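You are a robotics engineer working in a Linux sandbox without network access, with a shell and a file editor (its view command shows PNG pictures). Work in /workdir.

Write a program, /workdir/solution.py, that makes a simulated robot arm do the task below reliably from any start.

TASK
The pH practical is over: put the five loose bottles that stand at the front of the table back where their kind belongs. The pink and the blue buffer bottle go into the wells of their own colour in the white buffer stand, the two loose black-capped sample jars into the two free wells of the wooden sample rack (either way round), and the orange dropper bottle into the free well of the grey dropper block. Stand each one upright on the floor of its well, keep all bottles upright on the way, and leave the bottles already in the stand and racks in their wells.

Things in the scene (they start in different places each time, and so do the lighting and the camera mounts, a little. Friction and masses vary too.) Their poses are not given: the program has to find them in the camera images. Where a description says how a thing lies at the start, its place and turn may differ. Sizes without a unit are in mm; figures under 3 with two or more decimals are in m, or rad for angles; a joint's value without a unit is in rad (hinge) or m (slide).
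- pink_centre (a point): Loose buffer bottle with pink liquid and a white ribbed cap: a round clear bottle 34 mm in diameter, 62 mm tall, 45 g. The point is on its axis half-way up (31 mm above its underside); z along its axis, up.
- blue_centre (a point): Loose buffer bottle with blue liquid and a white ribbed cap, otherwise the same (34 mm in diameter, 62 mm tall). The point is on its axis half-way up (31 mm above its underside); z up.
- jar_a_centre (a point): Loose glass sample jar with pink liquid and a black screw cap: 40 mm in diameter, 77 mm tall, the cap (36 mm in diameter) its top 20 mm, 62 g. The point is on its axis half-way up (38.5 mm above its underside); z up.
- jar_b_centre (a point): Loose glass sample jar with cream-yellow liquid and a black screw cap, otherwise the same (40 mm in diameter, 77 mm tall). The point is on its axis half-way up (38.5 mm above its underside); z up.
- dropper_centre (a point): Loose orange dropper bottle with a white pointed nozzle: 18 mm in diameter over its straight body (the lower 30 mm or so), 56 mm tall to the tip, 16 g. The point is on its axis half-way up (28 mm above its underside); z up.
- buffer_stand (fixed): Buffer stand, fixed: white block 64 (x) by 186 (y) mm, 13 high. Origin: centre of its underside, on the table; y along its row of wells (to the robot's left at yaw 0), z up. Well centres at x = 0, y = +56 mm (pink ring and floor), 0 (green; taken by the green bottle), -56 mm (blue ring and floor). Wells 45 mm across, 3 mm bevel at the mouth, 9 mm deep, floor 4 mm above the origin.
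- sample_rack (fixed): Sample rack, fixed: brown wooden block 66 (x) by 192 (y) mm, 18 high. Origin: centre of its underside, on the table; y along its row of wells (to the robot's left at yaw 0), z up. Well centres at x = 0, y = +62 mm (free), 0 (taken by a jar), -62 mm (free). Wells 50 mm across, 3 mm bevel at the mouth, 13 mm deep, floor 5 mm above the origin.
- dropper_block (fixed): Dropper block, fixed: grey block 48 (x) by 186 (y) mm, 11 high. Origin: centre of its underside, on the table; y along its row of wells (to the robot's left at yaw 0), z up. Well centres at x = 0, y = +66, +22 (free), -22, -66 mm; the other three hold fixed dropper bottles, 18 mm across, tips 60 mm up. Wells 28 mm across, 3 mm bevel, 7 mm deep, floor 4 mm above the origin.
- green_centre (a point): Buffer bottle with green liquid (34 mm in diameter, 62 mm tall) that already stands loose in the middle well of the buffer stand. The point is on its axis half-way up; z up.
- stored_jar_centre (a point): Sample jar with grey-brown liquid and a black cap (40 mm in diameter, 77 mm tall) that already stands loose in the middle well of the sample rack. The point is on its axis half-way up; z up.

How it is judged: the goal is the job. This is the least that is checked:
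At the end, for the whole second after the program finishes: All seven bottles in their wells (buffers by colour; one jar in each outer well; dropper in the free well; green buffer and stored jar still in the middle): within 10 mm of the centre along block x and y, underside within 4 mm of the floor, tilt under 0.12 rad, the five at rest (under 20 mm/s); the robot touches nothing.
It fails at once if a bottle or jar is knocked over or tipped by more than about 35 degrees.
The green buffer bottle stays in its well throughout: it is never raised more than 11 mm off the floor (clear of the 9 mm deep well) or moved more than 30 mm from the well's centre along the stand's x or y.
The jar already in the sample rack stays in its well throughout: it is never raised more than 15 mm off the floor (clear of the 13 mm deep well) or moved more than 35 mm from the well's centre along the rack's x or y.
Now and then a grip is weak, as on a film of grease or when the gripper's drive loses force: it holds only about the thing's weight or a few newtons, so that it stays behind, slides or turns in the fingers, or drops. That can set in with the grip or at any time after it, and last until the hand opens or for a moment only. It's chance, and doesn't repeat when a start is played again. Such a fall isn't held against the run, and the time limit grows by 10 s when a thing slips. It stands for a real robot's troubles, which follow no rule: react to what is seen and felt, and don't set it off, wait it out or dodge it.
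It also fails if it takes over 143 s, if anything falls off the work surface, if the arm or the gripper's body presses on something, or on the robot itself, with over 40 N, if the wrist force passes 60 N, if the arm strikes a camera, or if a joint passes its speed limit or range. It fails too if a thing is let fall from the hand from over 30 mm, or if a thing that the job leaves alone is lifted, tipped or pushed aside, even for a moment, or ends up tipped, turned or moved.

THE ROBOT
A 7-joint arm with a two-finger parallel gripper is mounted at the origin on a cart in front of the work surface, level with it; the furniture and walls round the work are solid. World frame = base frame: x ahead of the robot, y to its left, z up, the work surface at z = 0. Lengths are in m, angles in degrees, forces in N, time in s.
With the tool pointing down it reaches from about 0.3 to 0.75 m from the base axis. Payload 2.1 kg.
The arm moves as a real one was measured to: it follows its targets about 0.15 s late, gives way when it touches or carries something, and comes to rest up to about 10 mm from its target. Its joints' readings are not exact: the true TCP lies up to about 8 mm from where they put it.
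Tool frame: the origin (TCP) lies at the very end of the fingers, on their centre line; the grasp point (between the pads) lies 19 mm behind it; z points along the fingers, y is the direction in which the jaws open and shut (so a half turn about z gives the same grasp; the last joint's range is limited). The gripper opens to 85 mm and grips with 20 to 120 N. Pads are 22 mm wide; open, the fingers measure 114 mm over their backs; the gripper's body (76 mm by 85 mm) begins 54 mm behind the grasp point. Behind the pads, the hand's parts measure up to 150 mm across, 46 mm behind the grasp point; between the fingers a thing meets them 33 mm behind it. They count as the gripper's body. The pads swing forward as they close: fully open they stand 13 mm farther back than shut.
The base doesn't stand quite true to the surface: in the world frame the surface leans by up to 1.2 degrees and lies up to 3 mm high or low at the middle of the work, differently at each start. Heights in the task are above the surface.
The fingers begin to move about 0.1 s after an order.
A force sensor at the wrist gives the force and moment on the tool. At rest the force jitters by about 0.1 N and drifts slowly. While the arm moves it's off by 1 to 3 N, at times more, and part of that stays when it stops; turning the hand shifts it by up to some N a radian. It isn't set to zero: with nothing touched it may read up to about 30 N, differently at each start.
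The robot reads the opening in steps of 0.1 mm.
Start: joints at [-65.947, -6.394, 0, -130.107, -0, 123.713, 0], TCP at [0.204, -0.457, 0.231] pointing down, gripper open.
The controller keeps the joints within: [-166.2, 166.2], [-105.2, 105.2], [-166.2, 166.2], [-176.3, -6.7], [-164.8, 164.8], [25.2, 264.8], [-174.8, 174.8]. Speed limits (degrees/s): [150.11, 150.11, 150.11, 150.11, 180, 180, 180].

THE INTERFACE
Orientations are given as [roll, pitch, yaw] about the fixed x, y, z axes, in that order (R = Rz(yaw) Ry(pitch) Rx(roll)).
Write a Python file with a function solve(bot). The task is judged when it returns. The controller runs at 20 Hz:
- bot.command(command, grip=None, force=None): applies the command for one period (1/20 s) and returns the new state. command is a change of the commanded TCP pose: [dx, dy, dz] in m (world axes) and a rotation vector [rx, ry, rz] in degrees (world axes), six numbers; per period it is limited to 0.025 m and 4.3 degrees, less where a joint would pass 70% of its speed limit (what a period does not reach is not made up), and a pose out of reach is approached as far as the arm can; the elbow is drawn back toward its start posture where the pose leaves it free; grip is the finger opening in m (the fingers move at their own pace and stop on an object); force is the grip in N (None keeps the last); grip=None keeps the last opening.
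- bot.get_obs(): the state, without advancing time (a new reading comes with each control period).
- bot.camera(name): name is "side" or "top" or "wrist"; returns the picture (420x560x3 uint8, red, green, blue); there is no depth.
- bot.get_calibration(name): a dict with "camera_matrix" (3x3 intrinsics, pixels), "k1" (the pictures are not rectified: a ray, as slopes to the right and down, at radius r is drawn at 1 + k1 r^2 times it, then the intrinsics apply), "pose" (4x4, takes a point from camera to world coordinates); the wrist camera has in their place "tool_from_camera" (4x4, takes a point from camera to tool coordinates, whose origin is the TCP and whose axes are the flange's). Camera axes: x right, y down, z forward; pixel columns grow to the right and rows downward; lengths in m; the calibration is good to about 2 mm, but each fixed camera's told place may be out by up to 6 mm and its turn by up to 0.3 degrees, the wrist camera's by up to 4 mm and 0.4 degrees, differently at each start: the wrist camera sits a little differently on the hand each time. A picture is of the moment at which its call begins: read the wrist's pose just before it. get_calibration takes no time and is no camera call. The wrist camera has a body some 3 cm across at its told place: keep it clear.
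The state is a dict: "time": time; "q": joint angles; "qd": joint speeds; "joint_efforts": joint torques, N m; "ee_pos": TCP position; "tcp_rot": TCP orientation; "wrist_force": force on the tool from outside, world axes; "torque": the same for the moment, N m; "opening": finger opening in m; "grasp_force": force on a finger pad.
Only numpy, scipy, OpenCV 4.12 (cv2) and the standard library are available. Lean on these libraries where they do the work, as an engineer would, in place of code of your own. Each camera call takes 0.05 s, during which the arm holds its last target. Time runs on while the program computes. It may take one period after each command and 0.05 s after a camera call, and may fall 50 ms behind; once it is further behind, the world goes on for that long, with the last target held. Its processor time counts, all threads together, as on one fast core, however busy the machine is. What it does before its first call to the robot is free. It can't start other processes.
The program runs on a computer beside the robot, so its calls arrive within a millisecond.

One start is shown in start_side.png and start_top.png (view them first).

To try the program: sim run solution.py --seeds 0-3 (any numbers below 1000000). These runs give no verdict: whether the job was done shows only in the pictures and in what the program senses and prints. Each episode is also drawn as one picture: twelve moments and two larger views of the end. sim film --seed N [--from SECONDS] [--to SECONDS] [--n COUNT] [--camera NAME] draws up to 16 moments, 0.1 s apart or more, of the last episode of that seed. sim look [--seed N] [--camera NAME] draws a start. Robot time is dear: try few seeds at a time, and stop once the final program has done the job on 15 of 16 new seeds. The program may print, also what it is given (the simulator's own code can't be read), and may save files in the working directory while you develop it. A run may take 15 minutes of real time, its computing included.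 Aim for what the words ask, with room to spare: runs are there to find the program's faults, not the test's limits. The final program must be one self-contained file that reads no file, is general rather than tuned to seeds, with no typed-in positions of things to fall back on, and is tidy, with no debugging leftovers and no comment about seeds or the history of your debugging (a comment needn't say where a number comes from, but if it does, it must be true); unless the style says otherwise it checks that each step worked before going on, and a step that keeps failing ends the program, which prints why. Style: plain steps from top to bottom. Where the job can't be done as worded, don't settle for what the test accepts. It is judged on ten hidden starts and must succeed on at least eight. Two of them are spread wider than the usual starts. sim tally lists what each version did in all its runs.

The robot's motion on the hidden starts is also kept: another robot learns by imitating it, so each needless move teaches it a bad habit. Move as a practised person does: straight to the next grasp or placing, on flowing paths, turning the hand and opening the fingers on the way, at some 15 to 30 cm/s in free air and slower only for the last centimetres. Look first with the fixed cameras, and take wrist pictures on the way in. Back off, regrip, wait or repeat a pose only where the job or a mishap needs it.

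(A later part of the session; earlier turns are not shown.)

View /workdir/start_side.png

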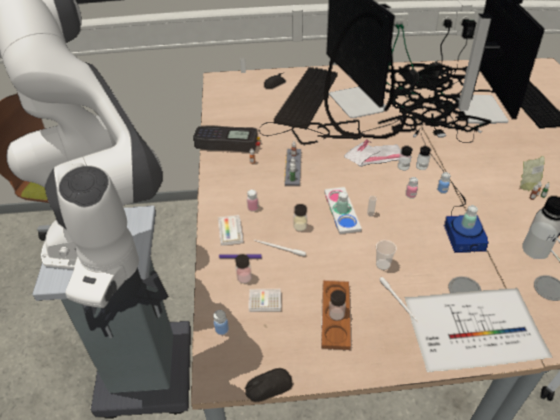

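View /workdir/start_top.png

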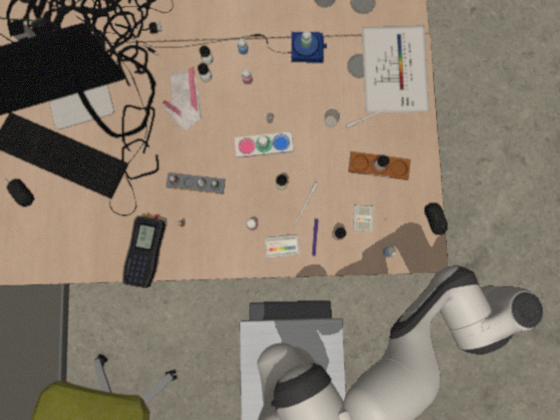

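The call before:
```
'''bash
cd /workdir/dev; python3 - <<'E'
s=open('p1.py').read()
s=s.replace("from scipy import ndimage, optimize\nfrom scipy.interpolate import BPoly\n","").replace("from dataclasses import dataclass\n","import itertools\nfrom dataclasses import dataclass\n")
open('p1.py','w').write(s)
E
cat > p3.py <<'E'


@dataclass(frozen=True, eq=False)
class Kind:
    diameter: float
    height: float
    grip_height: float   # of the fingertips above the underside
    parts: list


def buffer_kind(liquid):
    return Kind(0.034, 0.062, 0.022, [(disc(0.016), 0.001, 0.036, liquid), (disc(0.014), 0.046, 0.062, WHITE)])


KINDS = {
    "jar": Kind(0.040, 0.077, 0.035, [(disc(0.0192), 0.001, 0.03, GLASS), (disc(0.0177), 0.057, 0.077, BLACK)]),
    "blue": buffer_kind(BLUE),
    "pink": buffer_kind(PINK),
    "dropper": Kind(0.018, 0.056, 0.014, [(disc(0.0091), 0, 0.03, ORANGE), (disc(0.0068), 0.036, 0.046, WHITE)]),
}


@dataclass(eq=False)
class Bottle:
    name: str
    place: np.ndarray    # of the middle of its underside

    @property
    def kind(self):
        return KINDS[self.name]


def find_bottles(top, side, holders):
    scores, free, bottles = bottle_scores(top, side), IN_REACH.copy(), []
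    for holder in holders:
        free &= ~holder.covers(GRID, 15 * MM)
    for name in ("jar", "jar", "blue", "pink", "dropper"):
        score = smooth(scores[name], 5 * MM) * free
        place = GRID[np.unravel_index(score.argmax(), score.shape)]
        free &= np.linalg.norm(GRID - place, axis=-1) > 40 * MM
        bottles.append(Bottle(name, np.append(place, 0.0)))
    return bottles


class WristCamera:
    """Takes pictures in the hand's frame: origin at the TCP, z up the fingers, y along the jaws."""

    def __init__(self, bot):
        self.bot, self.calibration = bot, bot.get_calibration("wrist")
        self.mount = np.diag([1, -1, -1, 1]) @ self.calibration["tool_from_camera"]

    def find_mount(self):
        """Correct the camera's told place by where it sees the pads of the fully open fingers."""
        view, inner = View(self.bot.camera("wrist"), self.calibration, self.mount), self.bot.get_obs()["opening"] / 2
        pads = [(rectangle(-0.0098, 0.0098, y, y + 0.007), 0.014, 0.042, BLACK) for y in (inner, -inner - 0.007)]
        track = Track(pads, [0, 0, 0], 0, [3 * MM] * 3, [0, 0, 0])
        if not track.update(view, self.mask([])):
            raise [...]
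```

```text
seed 1: ran (26.59 s, 0.64 s of it while the program computed)
  peaks (forces smoothed over 0.04 s; joint_speed as a share of its limit): {'wrist_N': 42.08, 'joint_speed': 0.49}
  printed:
    jar the fingers did not close on it 23.6917
    end t=25.2
seed 1 drawn, picture: /workdir/pics/film_27_1.png
1 run
0.00    FIT0 n2 q0.57 [ 1.2 -3.6  0.4] d[ 1.2 -3.6  0.4] sd[0.2 0.1 0.3] rot[-0. -0.  0.]
0.84 [ 203.6 -456.3  231.2] err[-0.  0. -0.] togo[108.9 186.3   0. ] rot[  0.    0.  -65.9] F[ 1.2 -6.9 -3.1] w85.4 g0
0.89 [ 203.6 -456.3  231.2] err[ 0.   0.1 -0.1] togo[108.9 186.3   0.1] rot[ -0.    0.  -65.9] F[ 1.1 -6.9 -3.2] w85.4 g0
0.94 [ 203.7 -456.3  231.2] err[-0.2 -0.3 -0.1] togo[108.8 186.3   0.1] rot[ -0.    0.  -65.9] F[ 1.  -6.9 -3.1] w85.4 g0
0.99 [ 203.9 -456.1  231.1] err[-1.  -1.8 -0.2] togo[108.6 186.1   0.2] rot[ -0.    0.  -65.9] F[ 0.7 -7.3 -3. ] w85.4 g0
1.04 [ 204.6 -455.2  230.7] err[-2.  -4.  -0.6] togo[107.9 185.2   0.6] rot[ -0.    0.1 -65.8] F[ 0.2 -7.5 -2.4] w85.4 g0
1.09 [ 206.5 -453.4  229.8] err[-2.6 -6.4 -1.5] togo[106.  183.4   1.5] rot[ -0.    0.2 -65.6] F[-0.3 -7.5 -2.8] w85.4 g0
1.14 [ 209.7 -450.1  228.5] err[-2.5 -8.4 -2.8] togo[102.8 180.1   2.8] rot[ -0.1   0.4 -65.3] F[-0.6 -8.1 -3.7] w79.8 g0
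1.19 [ 214.2 -444.8  227.2] err[-1.8 -9.6 -4.1] togo[ 98.3 174.8   4.1] rot[ -0.1   0.6 -65.2] F[-0.1 -8.3 -3.9] w73.2 g0
1.24 [ 220.1 -437.5  226.4] err[-0.2 -9.7 -4.9] togo[ 92.4 167.5   4.9] rot[ -0.2   0.7 -65.1] F[ 0.2 -8.3 -3.8] w66.2 g0
1.29 [ 227.  -428.2  226.3] err[ 1.8 -8.8 -5. ] togo[ 85.5 158.2   5. ] rot[ -0.3   0.8 -65.1] F[ 0.8 -8.3 -2.9] w59.1 g0
1.34 [ 234.4 -417.3  227.2] err[ 3.8 -7.1 -4.1] togo[ 78.1 147.3   4.1] rot[ -0.4   0.7 -65.1] F[ 2.  -7.7 -3.1] w51.6 g0
1.39 [ 241.5 -405.4  228.8] err[ 5.2 -5.  -2.5] togo[ 71.  135.4   2.5] rot[ -0.4   0.6 -65.1] F[ 2.6 -6.8 -3.9] w46.3 g0
1.44 [ 247.7 -393.   231. ] err[ 5.4 -2.9 -0.3] togo[ 64.8 123.    0.3] rot[ -0.4   0.4 -65.2] F[ 3.6 -6.3 -4. ] w46.0 g0
1.44    FIT3 n2 q0.89 [ 320.7 -291.3   -0.3] d[  8.2 -21.3  -0.3] sd[1.2 0.6 3.7] rot[-0.5  0.1  0. ]
1.54 [ 256.5 -368.5  234.8] err[ 1.5 -0.1  3.5] togo[  64.2   77.2 -221.1] rot[ -0.4  -0.1 -65.5] F[ 2.1 -5.3 -2.7] w46.0 g0
1.59 [ 258.5 -358.5  236.1] err[-2.9 -1.1  4.8] togo[  62.1   67.2 -222.4] rot[ -0.4  -0.3 -65.6] F[-0.1 -5.5 -3.1] w46.0 g0
1.64 [ 261.5 -348.3  236.1] err[-6.6 -1.2  5.2] togo[  59.2   57.1 -222.4] rot[ -0.3  -0.3 -65.7] F[-1.2 -5.9 -2.7] w46.0 g0
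1.69 [ 266.6 -337.2  234.6] err[-8.8  1.8  5.4] togo[  54.1   45.9 -220.9] rot[ -0.2  -0.2 -65.8] F[-0.7 -7.1 -2.5] w46.0 g0
1.74 [ 273.5 -326.1  231.7] err[-9.4  6.7  5.5] togo[  47.2   34.8 -218. ] rot[ -0.2   0.1 -65.8] F[-1.  -5.8 -3.2] w46.0 g0
1.74    FIT4 n2 q0.88 [ 320.1 -292.    -0.1] d[-0.6 -0.7  0.2] sd[0.8 0.4 2.8] rot[-0.5  0.3  0. ]
1.84 [ 291.8 -309.3  223.5] err[-5.7 13.7  7. ] togo[  28.3   17.3 -209.6] rot[ -0.3   0.1 -65.6] F[ 2.5 -4.9 -1.3] w46.0 g0
1.89 [ 299.3 -304.4  218.9] err[-4.3 13.6  8.9] togo[  20.8   12.4 -205. ] rot[ -0.4  -0.  -65.6] F[ 1.6 -5.4 -1.4] w46.0 g0
1.94 [ 305.8 -302.1  212.7] err[-2.7 10.  10.4] togo[  14.3   10.1 -198.8] rot[ -0.4  -0.3 -65.6] F[ 3.1 -5.1 -1.7] w46.0 g0
1.99 [ 311.  -300.5  203.8] err[-1.2  5.3 10. ] togo[   9.1    8.5 -189.9] rot[ -0.3  -0.4 -65.8] F[ 1.7 -6.2 -1.6] w46.0 g0
2.04 [ 314.6 -299.   192.3] err[-0.6  1.6  7.9] togo[   5.5    7.  -178.4] rot[ -0.2  -0.3 -65.9] F[ 1.4 -6.5 -1.5] w46.0 g0
2.04    FIT5 n2 q0.88 [ 320.6 -291.8   -1.3] d[ 0.6  0.2 -1.2] sd[0.5 0.6 2.5] rot[-0.7  0.5  0. ]
2.14 [ 317.9 -294.6  164.2] err[-1.2 -0.8  0.7] togo[   2.8    2.8 -151.5] rot[  0.    0.4 -66.1] F[ 1.6 -5.2 -4.7] w46.0 g0
2.19 [ 318.6 -292.1  151.2] err[-1.3  0.2 -1. ] togo[   2.     0.3 -138.5] rot[  0.1   0.8 -66.2] F[ 2.1 -5.8 -4.4] w46.0 g0
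2.24 [ 319.7 -290.   139.3] err[-0.4  1.9 -1.2] togo[   0.9   -1.8 -126.7] rot[  0.2   1.  -66.2] F[ 2.6 -6.6 -3.8] w46.0 g0
2.29 [ 320.9 -287.7  127.7] err[ 0.8  4.3 -0.7] togo[  -0.3   -4.1 -115. ] rot[  0.4   0.9 -66.3] F[ 2.2 -6.5 -2.7] w46.0 g0
2.34 [ 322.  -285.8  116.5] err[1.7 6.2 0.3] togo[  -1.4   -6.1 -103.8] rot[  0.6   0.8 -66.4] F[ 1.4 -5.9 -3. ] w46.0 g0
2.34    FIT6 n2 q0.90 [ 321.9 -291.1   -1.1] d[1.3 0.7 0.3] sd[0.4 0.7 2. ] rot[-0.6  0.6  0. ]
2.44 [ 322.2 -285.1   95.4] err[1.7 6.8 3.3] togo[ -0.2  -6.  -82.5] rot[  0.6   0.2 -66.3] F[ 0.3 -7.3 -3.8] w46.0 g0
2.49 [ 322.  -285.2   86.3] err[1.4 6.6 5.6] togo[ -0.1  -5.9 -73.4] rot[  0.6   0.  -66.3] F[ 1.3 -5.9 -3.1] w46.0 g0
2.54 [ 321.9 -286.4   77.2] err[1.2 5.4 7.3] togo[  0.   -4.7 -64.3] rot[  0.4  -0.2 -66.2] F[ 1.1 -6.1 -2. ] w46.0 g0
2.59 [ 321.3 -287.9   66.8] err[0.4 3.8 7.1] togo[  0.7  -3.2 -53.9] rot[  0.2  -0.3 -66.1] F[ 1.5 -5.9 -2.2] w46.0 g0
2.64 [ 320.2 -289.2   55.2] err[-0.9  2.4  4.9] togo[  1.7  -1.9 -42.3] rot[  0.1  -0.3 -66.1] F[ 1.9 -6.7 -2.1] w46.0 g0
2.64    FIT7 n2 q0.86 [ 323.2 -290.1    0.1] d[1.2 1.  1.2] sd[0.3 0.6 1.3] rot[-0.5  0.7  0. ]
2.74 [ 318.  -290.3   31.3] err[-3.6  1.  -3. ] togo[  5.1   0.2 -17.2] rot[  0.   -0.  -66.1] F[ 0.3 -7.2 -2.7] w46.0 g0
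2.79 [ 318.1 -290.5   21.3] err[-3.8  0.7 -6.4] togo[ 5.1  0.4 -7.2] rot[  0.1   0.2 -66.1] F[ 0.2 -6.9 -3.4] w46.0 g0
2.84 [ 319.5 -290.8   13.7] err[-2.4  0.3 -8.7] togo[3.6 0.7 0.4] rot[  0.2   0.3 -66.1] F[ 0.9 -7.3 -4.3] w46.0 g0
2.89 [ 322.  -291.1    8.2] err[ -0.1  -0.1 -10.1] togo[1.2 1.  5.9] rot[  0.3   0.3 -66. ] F[ 0.5 -6.7 -4.4] w46.0 g0
2.94 [ 324.9 -291.2    5.2] err[  2.6  -0.5 -10.4] togo[-1.8  1.1  8.9] rot[  0.4   0.2 -66. ] F[ 0.7 -7.2 -4.2] w46.0 g0
2.99 [ 325.4 -291.7    5.3] err[ 2.8 -1.2 -8.9] togo[-2.2  1.6  8.8] rot[  0.2   0.2 -66.1] F[-0.3 -7.1 -2.8] w46.0 g0
3.04 [ 327.1 -292.7    6.7] err[ 4.2 -2.4 -7.3] togo[-3.9  2.6  7.4] rot[  0.2  -0.1 -66. ] F[ 0.9 -7.4 -3.4] w46.0 g0
3.09 [ 329.  -293.2    8.2] err[ 6.  -3.  -5.8] togo[-5.9  3.1  5.9] rot[  0.3  -0.3 -65.9] F[ 1.3 -7.  -3.6] w46.0 g0
3.14 [ 330.3 -293.3    9.6] err[ 7.1 -3.2 -4.5] togo[-7.1  3.2  4.5] rot[  0.3  -0.5 -65.8] F[ 1.2 -6.6 -3. ] w46.0 g0
3.19 [ 331.1 -293.5   10.7] err[ 7.9 -3.4 -3.4] togo[-7.9  3.4  3.4] rot[  0.3  -0.6 -65.7] F[ 1.8 -6.9 -3.2] w46.0 g0
3.24 [ 330.8 -293.6   11.3] err[ 7.6 -3.5 -2.8] togo[-7.6  3.5  2.8] rot[  0.3  -0.7 -65.7] F[ 1.6 -6.6 -3.2] w46.0 g0
3.29 [ 329.5 -293.5   11.5] err[ 6.3 -3.4 -2.6] togo[-6.3  3.4  2.6] rot[  0.2  -0.7 -65.8] F[ 1.8 -6.5 -3.3] w46.0 g0
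3.34 [ 327.3 -293.3   11.3] err[ 4.2 -3.2 -2.8] togo[-4.2  3.2  2.8] rot[  0.1  -0.6 -65.9] F[ 0.9 -6.9 -3.4] w46.0 g0
3.39 [ 325.2 -293.    11. ] err[ 2.  -2.9 -3.1] togo[-2.   2.9  3.1] rot[  0.1  -0.5 -66. ] F[ 1.1 -7.1 -3.2] w46.0 g0
3.44 [ 323.5 -292.7   10.8] err[ 0.3 -2.6 -3.3] togo[-0.3  2.6  3.3] rot[ -0.   -0.5 -66.1] F[ 0.9 -7.  -2.9] w46.0 g0
3.49 [ 322.8 -292.4   11. ] err[-0.4 -2.3 -3.1] togo[0.4 2.3 3.1] rot[ -0.   -0.5 -66.2] F[ 0.8 -7.  -3.6] w46.0 g0
3.54 [ 323.  -292.3   11.6] err[-0.1 -2.2 -2.5] togo[0.1 2.2 2.5] rot[ -0.   -0.5 -66.1] F[ 0.5 -6.9 -3.7] w46.0 g0
3.59 [ 324.  -292.2   12.4] err[ 0.8 -2.1 -1.7] togo[-0.8  2.1  1.7] rot[ -0.   -0.6 -66. ] F[ 1.  -6.8 -3.7] w46.0 g0
3.64 [ 324.9 -291.7   13.2] err[ 1.7 -1.6 -0.9] togo[-1.7  1.6  0.9] rot[  0.   -0.7 -65.9] F[ 1.6 -6.9 -3.6] w46.0 g0
3.69 [ 325.5 -291.2   13.9] err[ 2.3 -1.1 -0.2] togo[-2.3  1.1  0.2] rot[  0.   -0.7 -65.8] F[ 1.1 -6.9 -3.3] w46.0 g0
3.74 [ 325.5 -290.6   14.4] err[ 2.3 -0.5  0.3] togo[-2.3  0.5 -0.3] rot[ -0.   -0.6 -65.9] F[ 1.6 -6.6 -3.1] w46.0 g0
3.79 [ 325.  -290.2   14.6] err[ 1.9 -0.1  0.5] togo[-1.9  0.1 -0.5] rot[ -0.1  -0.5 -66. ] F[ 1.6 -6.5 -3.1] w46.0 g0
3.84 [ 324.2 -290.1   14.5] err[ 1.1 -0.   0.4] togo[-1.1  0.  -0.4] rot[ -0.1  -0.3 -66.1] F[ 1.2 -6.5 -3.3] w46.0 g0
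3.89 [ 323.2 -290.4   14.3] err[ 0.1 -0.3  0.2] togo[-0.1  0.3 -0.2] rot[ -0.1  -0.2 -66.2] F[ 1.  -6.8 -3.3] w46.0 g0
3.94 [ 322.4 -290.9   14.2] err[-0.7 -0.8  0.1] togo[ 0.7  0.8 -0.1] rot[ -0.1  -0.2 -66.2] F[ 0.9 -7.  -3.9] w40.2 g0
3.99 [ 321.9 -291.3   14.2] err[-1.2 -1.2  0.1] togo[ 1.2  1.2 -0.1] rot[ -0.1  -0.1 -66.1] F[ 0.8 -7.  -3.3] w32.7 g0
4.04 [ 321.8 -291.4   14.2] err[-1.4 -1.3  0.1] togo[ 1.4  1.3 -0.1] rot[ -0.1  -0.1 -66.1] F[ 0.9 -6.9 -3.2] w25.3 g0
4.09 [ 322.  -291.2   14.2] err[-1.2 -1.1  0.1] togo[ 1.2  1.1 -0.1] rot[ -0.1  -0.1 -66. ] F[ 0.9 -6.6 -1.3] w17.7 g5
4.14 [ 322.6 -290.8   14.4] err[-0.6 -0.7  0.3] togo[ 0.6  0.7 -0.3] rot[ -0.   -0.1 -65.9] F[ 1.2 -6.8 -2.9] w16.9 g39
4.19 [ 323.2 -290.1   14.4] err[0.1 0.  0.3] togo[-0.1 -0.  -0.3] rot[ -0.   -0.1 -65.9] F[ 0.9 -6.9 -3.6] w16.9 g39
4.24 [ 323.8 -289.4   14.4] err[0.7 0.7 0.3] togo[167.   76.1  90. ] rot[ -0.   -0.1 -65.8] F[ 1.2 -6.7 -3.5] w16.9 g39
4.29 [ 324.2 -288.9   14.4] err[1.  1.2 0.3] togo[166.7  75.6  90. ] rot[  0.   -0.1 -65.8] F[ 1.4 -6.7 -3.3] w16.9 g39
4.34 [ 324.2 -288.8   14.4] err[ 1.1  1.3 -0.4] togo[166.6  75.5  90.1] rot[  0.   -0.1 -65.8] F[ 1.4 -6.7 -3.4] w16.9 g39
4.39 [ 323.9 -289.1   14.7] err[ 0.7  1.  -2.8] togo[167.   75.8  89.7] rot[  0.   -0.1 -65.8] F[ 1.1 -6.6 -3.6] w16.9 g39
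4.44 [ 323.3 -289.8   15.9] err[ 0.2  0.3 -6.1] togo[167.5  76.6  88.5] rot[  0.   -0.  -65.9] F[ 1.  -6.8 -4.2] w16.9 g39
4.49 [ 322.9 -291.1   18.8] err[-0.3 -1.  -9.6] togo[168.   77.8  85.6] rot[ -0.   -0.  -65.9] F[ 0.8 -6.2 -4.5] w16.9 g39
4.54 [ 323.  -292.5   24. ] err[ -0.1  -2.4 -12.1] togo[167.8  79.3  80.4] rot[ -0.   -0.1 -66. ] F[ 1.3 -6.8 -4.6] w16.9 g39
4.59 [ 323.8 -294.3   32.1] err[  0.7  -4.2 -12.8] togo[167.   81.   72.3] rot[ -0.1  -0.1 -66. ] F[ 1.  -7.5 -4.6] w16.9 g39
4.64 [ 325.2 -295.9   43.1] err[  2.   -5.8 -11.4] togo[165.7  82.6  61.4] rot[ -0.1  -0.2 -66. ] F[ 2.  -7.5 -4.9] w16.9 g39
4.69 [ 326.9 -296.9   56.5] err[ 2.9 -7.1 -7.6] togo[164.   83.6  47.9] rot[ -0.2  -0.3 -66. ] F[ 2.  -8.8 -5.3] w16.9 g39
4.74 [ 328.8 -296.5   71.5] err[ 2.6 -7.8 -2.1] togo[162.1  83.2  33. ] rot[ -0.2  -0.4 -66.1] F[ 2.  -7.9 -3.4] w16.9 g39
4.79 [ 330.8 -294.2   86.5] err[ 1.  -7.2  4.1] togo[160.1  80.9  17.9] rot[ -0.2  -0.4 -66. ] F[ 0.5 -8.4 -2. ] w16.9 g39
4.84 [ 333.1 -289.9   99.8] err[-1.7 -5.2  9.7] togo[157.8  76.6   4.6] rot[ -0.1  -0.5 -66. ] F[ 0.8 -7.1 -1.7] w16.9 g39
4.89 [ 336.3 -284.   110.2] err[-4.9 -2.2 13.8] togo[154.6  70.7  -5.8] rot[ -0.   -0.4 -66.1] F[ 0.6 -7.8 -1.5] w16.9 g39
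4.94 [ 340.8 -277.2  116.9] err[-7.8  1.2 15.8] togo[150.1  63.9 -12.5] rot[  0.1  -0.4 -66.6] F[ 0.  -7.6 -0.5] w16.9 g39
4.99 [ 346.9 -270.1  119.4] err[-10.2   4.5  15.7] togo[143.9  56.8 -15. ] rot[  0.2  -0.5 -67.3] F[-0.6 -7.2 -0.2] w16.9 g39
4.99    FIT8 n1 q0.65 [ 497.6 -227.8    0.8] d[4.5 7.3 0.7] sd[2.6 1.  4.3] rot[-0.   0.   6.5]
4.99    FIT8 n2 q0.84 [ -0.9   0.5 -13.3] d[-0.8  0.5  1. ] sd[0.9 0.3 2. ] rot[-0.2  0.4  0. ]
5.09 [ 362.4 -255.5  116.4] err[-14.2  10.   11.9] togo[132.7  49.5 -11.9] rot[  0.1  -0.2 -69.7] F[ 0.7 -5.4 -2.3] w16.9 g39
5.14 [ 370.9 -250.1  113.1] err[-16.5  10.6   8.7] togo[124.3  44.1  -8.7] rot[  0.1   0.1 -70.8] F[ 0.3 -6.3 -3.2] w16.9 g39
5.19 [ 381.5 -246.5  110.4] err[-17.    8.9   6. ] togo[113.6  40.5  -6. ] rot[  0.2   0.4 -72.3] F[-1.2 -6.9 -3.1] w16.9 g39
5.24 [ 396.5 -243.9  108.9] err[-13.6   5.5   4.5] togo[98.6 37.9 -4.5] rot[  0.5   0.5 -74.1] F[-0.1 -6.1 -4.9] w16.9 g39
5.29 [ 414.6 -241.2  108.3] err[-7.5  1.8  3.9] togo[80.5 35.2 -3.9] rot[  0.9   0.4 -75.7] F[-0.3 -8.7 -3.6] w16.9 g39
5.29    FIT9 n1 q0.93 [ 498.6 -226.8  -10.9] d[  1.    1.  -11.6] sd[0.6 0.3 1.2] rot[-0.5  0.6  6.1]
5.29    FIT9 n2 q0.88 [ -0.8   0.5 -13.4] d[-0.8  0.5  0.9] sd[0.9 0.3 1.9] rot[-0.2  0.4 -0. ]
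5.39 [ 450.9 -232.3  106.2] err[ 5.6 -2.2  1.8] togo[45.4 27.3 -1.8] rot[  1.4   0.3 -78.5] F[ 2.  -7.5 -3.9] w16.9 g39
5.44 [ 464.1 -226.1  103.9] err[ 8.4 -1.7 -0.5] togo[ 32.2  21.2 -92.6] rot[  1.4   0.4 -79.4] F[ 3.  -7.3 -3.6] w16.9 g39
5.49 [ 473.4 -219.3  101.2] err[ 8.3  0.4 -3.2] togo[ 23.   14.4 -89.9] rot[  1.    0.7 -80.5] F[ 2.2 -7.5 -3.5] w16.9 g39
5.54 [ 480.2 -212.1   98.9] err[ 6.9  3.8 -5.2] togo[ 16.1   7.2 -87.6] rot[  0.5   0.9 -81.6] F[ 2.7 -6.9 -3.2] w16.9 g39
5.59 [ 485.5 -206.    97.5] err[ 4.9  6.6 -5.1] togo[ 10.9   1.  -86.2] rot[  0.    0.9 -82.6] F[ 2.  -5.7 -4.2] w16.9 g39
5.59    FIT10 n1 q0.53 [ 492.  -228.4   -4.4] d[-6.7 -1.6  6.4] sd[0.3 0.2 1.4] rot[-0.4  1.9  6.2]
5.59    FIT10 n2 q0.84 [ -1.1   0.4 -13. ] d[-1.1  0.4  1.3] sd[1.  0.3 2.1] rot[-0.1  0.6  0. ]
5.69 [ 493.5 -199.2   97. ] err[2.2 8.2 0.7] togo[ -3.7  -7.3 -79.3] rot[ -0.3   0.7 -84.1] F[ 1.5 -6.  -3.7] w16.9 g39
5.74 [ 495.6 -198.9   97. ] err[1.1 7.  5.2] togo[ -5.8  -7.7 -79.2] rot[ -0.4   0.5 -84.6] F[ 1.4 -5.6 -2.4] w16.9 g39
5.79 [ 496.  -200.1   95.6] err[0.1 5.  8.9] togo[ -6.3  -6.4 -77.8] rot[ -0.5   0.4 -85. ] F[ 1.5 -6.1 -2. ] w16.9 g39
5.84 [ 494.3 -202.3   91.6] err[-1.1  2.9 10. ] togo[ -4.5  -4.3 -73.8] rot[ -0.9   0.5 -85.3] F[ 1.5 -6.5 -1.6] w16.9 g39
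5.89 [ 491.6 -204.8   85.2] err[-2.5  0.7  8.7] togo[ -1.9  -1.7 -67.4] rot[ -1.3   0.6 -85.5] F[ 0.2 -7.  -2.6] w16.9 g39
5.89    FIT11 n1 q0.85 [ 491.1 -228.1   -0.9] d[-0.9  0.3  3.5] sd[0.2 0.2 1.1] rot[-0.4  1.9  6.1]
5.89    FIT11 n2 q0.84 [ -1.2   0.4 -12.9] d[-1.1  0.4  1.4] sd[0.9 0.3 2. ] rot[-0.1  0.6  0. ]
5.99 [ 488.7 -208.9   67.1] err[-2.5 -2.7  1.9] togo[  0.2   2.7 -45.8] rot[ -1.6   0.8 -85.6] F[-0.4 -8.6 -3.4] w16.9 g39
6.04 [ 488.4 -209.3   57.5] err[-1.8 -2.8 -1. ] togo[  0.5   3.1 -36.2] rot[ -1.6   0.9 -85.6] F[ 0.4 -8.4 -3.1] w16.9 g39
6.09 [ 489.2 -208.7   48.6] err[-0.5 -2.1 -2.9] togo[ -0.4   2.5 -27.3] rot[ -1.4   0.9 -85.3] F[ 0.9 -7.5 -3.4] w16.9 g39
6.14 [ 490.3 -207.    40.3] err[ 0.7 -0.5 -4.9] togo[ -1.4   0.8 -19. ] rot[ -1.1   0.8 -85. ] F[ 1.2 -6.9 -3.8] w16.9 g39
6.19 [ 491.1 -205.    33.4] err[ 1.7  1.5 -6.4] togo[ -2.2  -1.3 -12.1] rot[ -0.7   0.7 -84.6] F[ 0.8 -6.1 -4.3] w16.9 g39
6.24 [ 491.6 -203.2   28.3] err[ 2.4  3.2 -6.7] togo[-2.8 -3.  -7. ] rot[ -0.5   0.6 -84.3] F[ 0.7 -6.  -3.9] w16.9 g39
6.29 [ 491.7 -202.4   25. ] err[ 2.6  3.9 -5.8] togo[-2.8 -3.8 -4.7] rot[ -0.3   0.4 -84.1] F[ 1.1 -6.4 -4.4] w16.9 g39
6.34 [ 491.2 -202.9   23.4] err[ 2.3  3.3 -3.7] togo[-2.4 -3.3 -4.1] rot[ -0.2   0.2 -84. ] F[ 0.4 -6.3 -4.3] w16.9 g39
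6.39 [ 490.6 -204.5   22.9] err[ 1.7  1.7 -1.1] togo[-1.7 -1.7 -4.6] rot[ -0.1   0.1 -84.1] F[ 0.5 -6.3 -3.3] w16.9 g39
6.44 [ 489.9 -206.7   22.7] err[ 1.1 -0.5  1.1] togo[-1.1  0.5 -5.4] rot[ -0.1  -0.1 -84.2] F[ 1.  -6.8 -3.2] w16.9 g39
6.49 [ 489.1 -208.8   22.5] err[ 0.2 -2.6  2.5] togo[-0.2  2.6 -6.2] rot[ -0.1  -0.2 -84.4] F[ 0.9 -7.6 -3.5] w16.9 g39
6.54 [ 488.3 -210.    22.1] err[-0.6 -3.8  3.1] togo[ 0.6  3.8 -6.8] rot[ -0.1  -0.2 -84.5] F[ 0.6 -7.4 -2.9] w16.9 g39
6.59 [ 487.7 -210.    21. ] err[-1.1 -3.8  3. ] togo[ 1.1  3.8 -6.7] rot[ -0.2  -0.2 -84.6] F[ 0.5 -7.7 -3. ] w16.9 g39
6.64 [ 487.5 -208.9   19.2] err[-1.4 -2.7  2.2] togo[ 1.4  2.7 -5.9] rot[ -0.2  -0.2 -84.5] F[ 0.4 -7.8 -2.9] w16.9 g39
6.69 [ 487.8 -206.8   17.1] err[-1.1 -0.6  1.1] togo[ 1.1  0.6 -4.8] rot[ -0.2  -0.1 -84.3] F[ 0.1 -7.8 -2.6] w16.9 g39
6.74 [ 488.1 -206.1   16. ] err[-0.8  0.1  1. ] togo[ 0.8 -0.1 -4.7] rot[ -0.2  -0.2 -84.1] F[-3.6 -5.7  5.3] w16.9 g40
6.79 [ 488.2 -206.    16. ] err[-0.7  0.2 -0. ] togo[ 0.7 -0.2  0. ] rot[ -0.2  -0.3 -84.1] F[-3.  -7.7  6.3] w16.9 g40
6.84 [ 488.1 -206.1   16. ] err[-0.7  0.1 -0. ] togo[ 0.7 -0.1  0. ] rot[ -0.2  -0.3 -84.1] F[-3.1 -6.5  8. ] w16.9 g41
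6.89 [ 488.7 -206.1   15.9] err[-0.1  0.1 -0.1] togo[ 0.1 -0.1  0.1] rot[ -0.1  -0.3 -84. ] F[ 1.4 -7.4 -2.6] w22.9 g0
6.94 [ 489.1 -206.    15.6] err[ 0.2  0.2 -0.4] togo[-0.2 -0.2  0.4] rot[ -0.   -0.4 -84. ] F[ 0.7 -6.8 -3. ] w30.2 g0
6.99 [ 489.1 -206.1   15.2] err[ 0.2  0.1 -0.8] togo[-0.2 -0.1  0.8] rot[ -0.   -0.4 -84. ] F[ 0.9 -7.  -3.1] w37.1 g0
7.04 [ 488.9 -206.2   14.9] err[ 0.   0.  -1.1] togo[-0.  -0.   1.1] rot[ -0.1  -0.4 -84. ] F[ 0.9 -6.9 -3.2] w38.0 g0
7.04    FIT12 n2 q0.56 [ 488.3 -204.6    3.8] d[0.2 1.5 2.1] sd[0.2 0.7 1.4] rot[ 0.2  1.  -0. ]
7.14 [ 488.6 -206.5   14.7] err[-0.2 -0.3 -1.3] togo[ 33.5 150.   91.9] rot[ -0.1  -0.4 -84.1] F[ 1.2 -6.3 -2.1] w38.0 g1
7.19 [ 488.6 -206.5   14.7] err[-0.2 -0.3 -1.3] togo[ 33.5 149.9  91.9] rot[ -0.1  -0.4 -84.1] F[ 0.8 -6.7 -2.2] w38.0 g0
7.24 [ 488.7 -206.5   14.7] err[-0.1 -0.3 -1.9] togo[ 33.4 150.   91.9] rot[ -0.1  -0.4 -84. ] F[ 0.5 -7.  -3.2] w38.0 g0
7.29 [ 489.2 -206.8   15.1] err[ 0.4 -0.6 -4.3] togo[ 32.9 150.2  91.5] rot[ -0.   -0.4 -84. ] F[ 0.4 -7.3 -3.5] w38.0 g0
7.34 [ 490.6 -207.4   16.1] err[ 1.7 -1.2 -7.9] togo[ 31.5 150.8  90.5] rot[  0.2  -0.4 -84. ] F[-0.  -7.1 -3.9] w38.0 g0
7.39 [ 492.9 -208.3   18.5] err[  4.1  -2.1 -11.7] togo[ 29.2 151.7  88.1] rot[  0.5  -0.4 -84. ] F[ 0.2 -7.4 -4.8] w38.0 g0
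7.44 [ 496.1 -209.7   23.4] err[  7.3  -3.5 -14.7] togo[ 26.  153.2  83.2] rot[  1.   -0.6 -84. ] F[ 0.8 -6.7 -4.2] w38.0 g0
7.49 [ 498.6 -211.2   30.9] err[  9.8  -5.  -16. ] togo[ 23.5 154.6  75.7] rot[  1.3  -0.7 -84. ] F[ 1.1 -7.6 -4.5] w38.0 g0
7.54 [ 499.8 -212.5   41.4] err[ 11.   -6.3 -14.9] togo[ 22.3 155.9  65.2] rot[  1.4  -0.8 -84.1] F[ 0.2 -7.6 -4.7] w38.0 g0
7.59 [ 499.7 -213.    54.9] err[ 10.7  -7.5 -11.1] togo[ 22.4 156.4  51.7] rot[  1.2  -0.8 -84.1] F[ 0.5 -8.1 -4.9] w38.0 g0
7.64 [ 498.5 -212.    70.3] err[ 9.  -8.9 -5.2] togo[ 23.6 155.4  36.3] rot[  0.9  -0.8 -84.2] F[-0.3 -8.5 -3.5] w38.0 g0
7.69 [ 496.8 -208.7   86.3] err[ 6.3 -9.7  2. ] togo[ 25.3 152.1  20.3] rot[  0.5  -0.7 -84.2] F[ 0.3 -9.9 -2.4] w38.0 g0
7.74 [ 495.5 -202.5  101.4] err[ 3.7 -9.2  9.3] togo[ 26.6 145.9   5.2] rot[  0.2  -0.5 -84. ] F[ 0.3 -9.8  0.4] w38.0 g0
7.79 [ 494.4 -193.2  113.4] err[ 1.1 -7.  14.9] togo[ 27.7 136.6  -6.8] rot[  0.   -0.3 -83.8] F[-0.3 -9.7  1.1] w43.9 g0
7.79    FIT13 n2 q0.00 [522.1 -56.6  -0.4] d[0. 0. 0.] sd[10. 10.  5.] rot[0. 0. 0.]
7.89 [ 493.5 -168.2  122.8] err[-3.8  0.1 16.9] togo[ 28.6 111.6 -16.2] rot[ -0.1   0.1 -84. ] F[ 1.  -6.  -0.7] w58.5 g0
7.94 [ 492.2 -155.9  120.8] err[-7.4  2.1 14.2] togo[ 29.9  99.3 -14.2] rot[ -0.4   0.3 -84.1] F[ 0.7 -7.1 -0.1] w61.8 g0
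7.99 [ 490.9 -144.   116.5] err[-11.1   3.    9.9] togo[31.2 87.5 -9.9] rot[ -0.9   0.6 -84.9] F[-0.9 -7.  -1.8] w62.0 g0
8.04 [ 491.7 -132.   111.9] err[-12.8   3.8   5.3] togo[30.4 75.4 -5.3] rot[ -1.3   0.7 -85.9] F[-1.1 -6.5 -4.3] w62.0 g0
8.09 [ 495.1 -120.3  107.8] err[-12.    4.1   1.2] togo[27.1 63.7 -1.2] rot[ -1.3   0.8 -86.9] F[ 0.1 -6.7 -3.7] w62.0 g0
8.09    FIT14 n2 q0.68 [522.7 -49.5   1.4] d[0.6 7.1 1.8] sd[0.3 0.2 1.5] rot[-0.5 -0.3 -0. ]
8.19 [506.  -98.5 103.2] err[-6.   3.9 -3.4] togo[ 16.8  48.9 -79.8] rot[ -0.5   0.8 -88.8] F[ 1.  -4.8 -4.6] w62.0 g0
8.24 [510.7 -89.8 102.9] err[-3.5  2.4 -3.7] togo[ 12.1  40.2 -79.4] rot[ -0.3   0.8 -89.4] F[ 0.5 -6.5 -4.5] w62.0 g0
8.29 [514.5 -81.7 103.9] err[-1.7  1.  -2.3] togo[  8.2  32.2 -80.4] rot[ -0.1   0.8 -90. ] F[-0.2 -7.3 -3.1] w62.0 g0
8.34 [518.2 -73.2 105.6] err[0.1 0.6 1.1] togo[  4.5  23.6 -82.2] rot[  0.2   0.7 -90.5] F[ 0.6 -8.2 -2.8] w62.0 g0
8.39 [520.9 -64.2 106.7] err[1.1 1.5 5. ] togo[  1.9  14.7 -83.3] rot[  0.3   0.6 -90.9] F[ 1.3 -7.5 -1.8] w62.0 g0
8.39    FIT15 n2 q0.70 [522.5 -49.4  -0.6] d[-0.3  0.1 -2. ] sd[0.2 0.4 1. ] rot[-0.7  0.1  0. ]
8.49 [521.6 -47.9 104.3] err[-0.4  5.6 11.5] togo[  0.9  -1.4 -82.9] rot[ -0.    0.2 -91.4] F[ 1.2 -5.3 -3. ] w62.0 g0
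8.54 [520.6 -42.7 100.7] err[-2.   7.7 13.6] togo[  1.8  -6.7 -79.3] rot[ -0.4   0.1 -91.5] F[ 0.5 -4.8 -2. ] w62.0 g0
8.59 [519.6 -40.3  94.5] err[-3.2  9.2 14. ] togo[  2.9  -9.  -73. ] rot[ -0.6   0.  -91.7] F[ 0.5 -4.7 -1.3] w62.0 g0
8.64 [518.5 -40.8  85. ] err[-4.2  8.7 11.7] togo[  3.9  -8.6 -63.5] rot[ -0.7  -0.  -91.8] F[ 0.1 -5.3 -1.4] w62.0 g0
8.69 [517.9 -43.6  72.9] err[-4.8  5.9  7.3] togo[  4.6  -5.8 -51.5] rot[ -0.8   0.  -91.9] F[ 0.2 -6.3 -3.1] w62.0 g0
8.69    FIT16 n2 q0.72 [522.4 -49.8  -1. ] d[-0.  -0.4 -0.5] sd[0.2 0.4 0.7] rot[-0.8  0.2  0. ]
8.79 [518.  -52.1  46.2] err[-4.6 -2.7 -4.2] togo[  4.5   2.3 -25.2] rot[ -0.6   0.1 -92.3] F[ 1.2 -8.2 -4.7] w62.0 g0
8.84 [518.2 -54.9  34.8] err[-4.3 -5.5 -8.7] togo[  4.2   5.1 -13.8] rot[ -0.5   0.2 -92.5] F[ 0.3 -9.5 -4.7] w62.0 g0
8.89 [519.3 -55.4  26.4] err[ -3.2  -6.  -11. ] togo[ 3.2  5.6 -5.4] rot[ -0.4   0.2 -92.4] F[-0.4 -9.3 -5.6] w62.0 g0
8.94 [521.1 -53.6  21.1] err[ -1.4  -4.1 -10.9] togo[ 1.4  3.7 -0.1] rot[ -0.2   0.3 -92.1] F[-0.4 -8.1 -5.6] w62.0 g0
8.99 [523.4 -50.1  18.9] err[ 0.9 -0.6 -8.6] togo[-1.   0.3  2. ] rot[ -0.    0.3 -91.6] F[ 0.4 -8.  -4.9] w62.0 g0
9.04 [525.7 -46.1  19.3] err[ 3.2  3.5 -4.8] togo[-3.2 -3.7  1.7] rot[  0.1   0.3 -91.2] F[ 0.8 -7.3 -4.3] w62.0 g0
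9.09 [527.9 -42.7  20.6] err[ 5.5  7.  -1.3] togo[-5.5 -7.1  0.4] rot[  0.3   0.3 -90.8] F[ 0.7 -6.3 -3.1] w62.0 g0
9.14 [529.4 -41.1  21.4] err[6.9 8.7 0.4] togo[-6.9 -8.7 -0.4] rot[  0.5   0.2 -90.7] F[ 1.1 -5.6 -2.4] w62.0 g0
9.19 [529.3 -42.   21.4] err[6.9 7.8 0.4] togo[-6.9 -7.8 -0.4] rot[  0.4   0.2 -90.8] F[ 1.2 -5.7 -2.7] w62.0 g0
9.24 [528.4 -45.4  20.9] err[ 6.   4.5 -0. ] togo[-6.  -4.5  0. ] rot[  0.4   0.  -91.1] F[ 1.4 -6.  -2.6] w62.0 g0
9.29 [526.8 -50.1  20. ] err[ 4.3 -0.2 -0.9] togo[-4.3  0.2  0.9] rot[  0.2  -0.1 -91.5] F[ 1.2 -6.6 -3.1] w62.0 g0
9.34 [524.7 -54.5  19. ] err[ 2.3 -4.7 -2. ] togo[-2.3  4.7  2. ] rot[  0.1  -0.3 -91.9] F[ 0.2 -8.3 -3.3] w62.0 g0
9.39 [523.2 -57.2  18.2] err[ 0.7 -7.4 -2.8] togo[-0.7  7.4  2.8] rot[ -0.1  -0.3 -92.1] F[-0.  -8.5 -3.7] w62.0 g0
9.44 [522.3 -57.5  17.7] err[-0.2 -7.7 -3.3] togo[0.2 7.7 3.3] rot[ -0.2  -0.4 -92.2] F[ 0.1 -7.8 -3.2] w62.0 g0
9.49 [522.4 -55.9  17.7] err[-0.1 -6.  -3.3] togo[0.1 6.  3.3] rot[ -0.2  -0.4 -92. ] F[ 0.5 -7.8 -3.5] w62.0 g0
9.54 [522.8 -53.   17.8] err[ 0.3 -3.2 -3.1] togo[-0.3  3.2  3.1] rot[ -0.2  -0.4 -91.7] F[ 0.6 -7.3 -3.1] w62.0 g0
9.59 [523.4 -49.6  18.4] err[ 1.   0.2 -2.6] togo[-1.  -0.2  2.6] rot[ -0.1  -0.4 -91.3] F[ 0.4 -6.6 -3. ] w62.0 g0
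9.64 [524.1 -46.7  19.1] err[ 1.7  3.1 -1.9] togo[-1.7 -3.1  1.9] rot[ -0.   -0.4 -91. ] F[ 0.4 -6.6 -3.4] w62.0 g0
9.69 [524.8 -45.3  20. ] err[ 2.3  4.6 -1. ] togo[-2.3 -4.6  1. ] rot[  0.1  -0.4 -90.8] F[ 1.  -6.1 -3. ] w62.0 g0
9.74 [525.2 -45.5  20.8] err[ 2.8  4.3 -0.2] togo[-2.8 -4.3  0.2] rot[  0.2  -0.4 -90.8] F[ 0.9 -6.5 -2.7] w62.0 g0
9.79 [525.3 -47.1  21.3] err[2.9 2.7 0.3] togo[-2.9 -2.7 -0.3] rot[  0.2  -0.5 -90.9] F[ 0.7 -7.  -2.3] w62.0 g0
9.84 [525.  -49.6  21.5] err[2.5 0.3 0.5] togo[-2.5 -0.3 -0.5] rot[  0.2  -0.6 -91.1] F[ 0.8 -7.2 -2.4] w62.0 g0
9.89 [524.1 -52.1  21.2] err[ 1.7 -2.3  0.2] togo[-1.7  2.3 -0.2] rot[  0.1  -0.6 -91.2] F[ 0.7 -7.6 -2.9] w62.0 g0
9.94 [523.1 -53.8  20.7] err[ 0.7 -4.  -0.2] togo[-0.7  4.   0.2] rot[  0.1  -0.6 -91.3] F[ 0.5 -7.7 -3.3] w62.0 g0
9.99 [522.2 -54.2  20.2] err[-0.2 -4.4 -0.7] togo[0.2 4.4 0.7] rot[ -0.   -0.5 -91.3] F[ 0.4 -7.8 -3.5] w62.0 g0
10.04 [521.7 -53.8  19.9] err[-0.7 -4.  -1. ] togo[0.7 4.  1. ] rot[ -0.1  -0.4 -91.3] F[ 0.8 -7.3 -3.1] w62.0 g0
10.09 [521.6 -53.   19.8] err[-0.8 -3.2 -1.2] togo[0.8 3.2 1.2] rot[ -0.1  -0.3 -91.3] F[ 0.8 -7.3 -3.2] w62.0 g0
10.14 [521.8 -52.   19.9] err[-0.7 -2.2 -1. ] togo[0.7 2.2 1. ] rot[ -0.1  -0.2 -91.2] F[ 0.9 -7.5 -2.9] w62.0 g0
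10.19 [522.  -50.9  20.2] err[-0.4 -1.1 -0.8] togo[0.4 1.1 0.8] rot[ -0.   -0.1 -91.2] F[ 0.7 -6.8 -2.8] w62.0 g0
10.24 [522.3 -50.   20.5] err[-0.1 -0.2 -0.4] togo[0.1 0.2 0.4] rot[ -0.   -0.1 -91.2] F[ 0.7 -7.1 -2.8] w62.0 g0
10.29 [522.6 -49.3  20.9] err[ 0.1  0.5 -0.1] togo[-0.1 -0.5  0.1] rot[  0.   -0.  -91.2] F[ 1.  -7.3 -3.1] w62.0 g0
10.34 [522.9 -49.   21.3] err[0.4 0.8 0.3] togo[-0.4 -0.8 -0.3] rot[  0.1  -0.  -91.1] F[ 0.8 -7.1 -3.2] w56.1 g0
10.39 [523.  -48.9  21.5] err[0.5 0.9 0.5] togo[-0.5 -0.9 -0.5] rot[  0.1   0.  -91.2] F[ 0.6 -7.3 -3.2] w48.8 g0
10.44 [523.  -48.9  21.5] err[0.5 0.9 0.6] togo[-0.5 -0.9 -0.6] rot[  0.1   0.  -91.2] F[ 0.7 -7.1 -3. ] w41.4 g0
10.49 [522.9 -48.9  21.5] err[0.5 0.9 0.5] togo[-0.5 -0.9 -0.5] rot[  0.1   0.1 -91.2] F[-2.6 -7.1  9. ] w33.9 g16
10.54 [523.2 -49.   22.1] err[0.7 0.8 1.1] togo[-0.7 -0.8 -1.1] rot[  0.2   0.1 -91.2] F[ 0.8 -7.2 -3.1] w33.5 g40
10.59 [523.1 -49.2  22. ] err[0.6 0.6 1.1] togo[134.9 140.1 107.5] rot[  0.2   0.1 -91.2] F[ 1.  -7.1 -3.8] w33.5 g40
10.64 [522.6 -49.5  21.8] err[0.2 0.3 0.8] togo[135.4 140.3 107.7] rot[  0.1   0.1 -91.2] F[ 0.7 -7.3 -4. ] w33.5 g40
10.69 [522.5 -49.7  21.8] err[0.  0.1 0.2] togo[135.5 140.5 107.7] rot[  0.1   0.1 -91.2] F[ 0.6 -7.2 -3.8] w33.5 g40
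10.74 [522.6 -49.9  22. ] err[ 0.1 -0.1 -2.2] togo[135.4 140.8 107.5] rot[  0.1   0.1 -91.2] F[ 0.4 -7.1 -4.3] w33.5 g40
10.79 [523.2 -50.2  23. ] err[ 0.7 -0.3 -5.6] togo[134.8 141.  106.5] rot[  0.2   0.1 -91.2] F[ 0.  -6.7 -4.8] w33.5 g40
10.84 [524.7 -50.3  25.7] err[ 2.3 -0.5 -9.1] togo[133.3 141.2 103.7] rot[  0.5   0.1 -91.2] F[-0.3 -6.6 -4.8] w33.5 g40
10.89 [526.7 -50.5  30.8] err[  4.3  -0.7 -11.7] togo[131.3 141.4  98.7] rot[  0.9   0.  -91.2] F[ 0.4 -6.9 -5.8] w33.5 g40
10.94 [528.2 -50.7  38.6] err[  5.8  -0.9 -12.7] togo[129.8 141.5  90.9] rot[  1.1  -0.  -91.2] F[ 0.8 -6.2 -4.8] w33.5 g40
10.99 [529.3 -51.   49.5] err[  6.8  -1.2 -11.6] togo[128.7 141.9  79.9] rot[  1.1  -0.1 -91.2] F[ 0.8 -7.8 -5.1] w33.5 g40
11.04 [529.6 -51.4  63.3] err[ 7.2 -1.5 -8.1] togo[128.4 142.2  66.2] rot[  1.   -0.2 -91.2] F[-0.1 -8.  -3.9] w33.5 g40
11.09 [529.2 -51.6  79. ] err[ 6.8 -1.8 -2.8] togo[128.8 142.5  50.4] rot[  0.9  -0.3 -91.3] F[ 0.3 -8.2 -3.5] w33.5 g40
11.14 [527.8 -51.6  95.4] err[ 5.4 -1.8  3.4] togo[130.2 142.5  34.1] rot[  0.6  -0.4 -91.3] F[ 1.4 -7.  -3.5] w33.5 g40
11.19 [525.4 -51.3 110.5] err[ 3.  -1.5  9. ] togo[132.6 142.1  18.9] rot[  0.5  -0.4 -91.3] F[-0.1 -6.9 -1.5] w33.5 g40
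11.24 [522.7 -50.4 123. ] err[-0.5 -1.3 12.9] togo[135.3 141.2   6.5] rot[  0.3  -0.4 -91.2] F[ 0.4 -6.5 -0.9] w33.5 g40
11.29 [520.7 -48.8 131.9] err[-4.3 -1.7 14.5] togo[137.2 139.7  -2.4] rot[  0.2  -0.4 -91.1] F[-0.1 -7.1 -0.9] w33.5 g40
11.34 [520.  -46.2 136.8] err[-8.  -2.1 13.6] togo[138.  137.1  -7.3] rot[  0.1  -0.3 -91. ] F[-0.2 -7.  -1. ] w33.5 g40
11.39 [520.5 -42.7 137.6] err[-11.3  -2.6  10.5] togo[137.5 133.6  -8.2] rot[  0.2  -0.2 -90.8] F[ 0.4 -8.2 -2.9] w33.5 g40
11.44 [521.8 -38.1 136.3] err[-14.8  -3.    7.1] togo[136.2 128.9  -6.8] rot[  0.1  -0.1 -90.3] F[-1.  -8.6 -3.5] w33.5 g40
11.49 [525.5 -32.3 134.3] err[-16.9  -3.2   4.8] togo[132.5 123.2  -4.8] rot[  0.   -0.  -89.7] F[-1.2 -8.2 -4.3] w33.5 g40
11.54 [532.6 -25.3 132.5] err[-16.3  -3.    3. ] togo[125.4 116.2  -3. ] rot[  0.1   0.1 -89.1] F[-2.1 -8.7 -3.7] w33.5 g40
11.59 [543.2 -17.  131.6] err[-12.9  -2.1   2.2] togo[114.8 107.9  -2.2] rot[  0.4   0.2 -88.6] F[-1.9 -7.5 -4.2] w33.5 g40
11.59    FIT17 n1 q0.95 [657.5 148.1  -0.3] d[5.3 2.5 0.3] sd[1.  0.3 1.7] rot[-0.1 -0.   5. ]
11.59    FIT17 n2 q0.72 [  0.6   0.4 -21.2] d[-0.3  0.4  1.9] sd[0.5 0.2 1.3] rot[-0.  -2.4 -0. ]
11.69 [568.2   2.4 131.3] err[-3.7  0.8  1.8] togo[94.  90.8 -1.8] rot[  1.1   0.6 -87.9] F[ 1.2 -6.3 -4.1] w33.5 g40
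11.74 [578.3  11.4 130.5] err[-2.2  1.   1. ] togo[84.  81.8 -1. ] rot[  1.1   0.9 -87.7] F[ 1.3 -8.  -3.2] w33.5 g40
11.79 [586.9  20.2 129.8] err[-2.3  0.8  0.3] togo[75.3 73.  -0.3] rot[  0.8   1.1 -87.5] F[ 1.2 -7.4 -3.9] w33.5 g40
11.84 [595.5  30.1 129.5] err[-2.9  1.4  0. ] togo[66.7 63.2 -0. ] rot[  0.5   1.2 -87.2] F[ 0.5 -7.8 -2.8] w33.5 g40
11.89 [604.1  40.2 129.7] err[-3.5  2.3  0.2] togo[58.1 53.  -0.2] rot[  0.3   1.3 -86.8] F[ 0.1 -6.5 -2.6] w33.5 g40
11.89    FIT18 n1 q0.85 [656.2 148.7   1.5] d[-1.3  0.6  1.8] sd[0.4 0.4 1.2] rot[-0.1  0.1  4.9]
11.89    FIT18 n2 q0.72 [  0.6   0.4 -21.2] d[-0.3  0.4  1.9] sd[0.5 0.2 1.3] rot[ 0.1 -2.5 -0. ]
11.99 [621.8  59.8 130.6] err[-3.8  4.1  1.1] togo[ 39.1  34.  -98. ] rot[ -0.    1.  -85.9] F[ 2.6 -7.  -3.2] w33.5 g40
```

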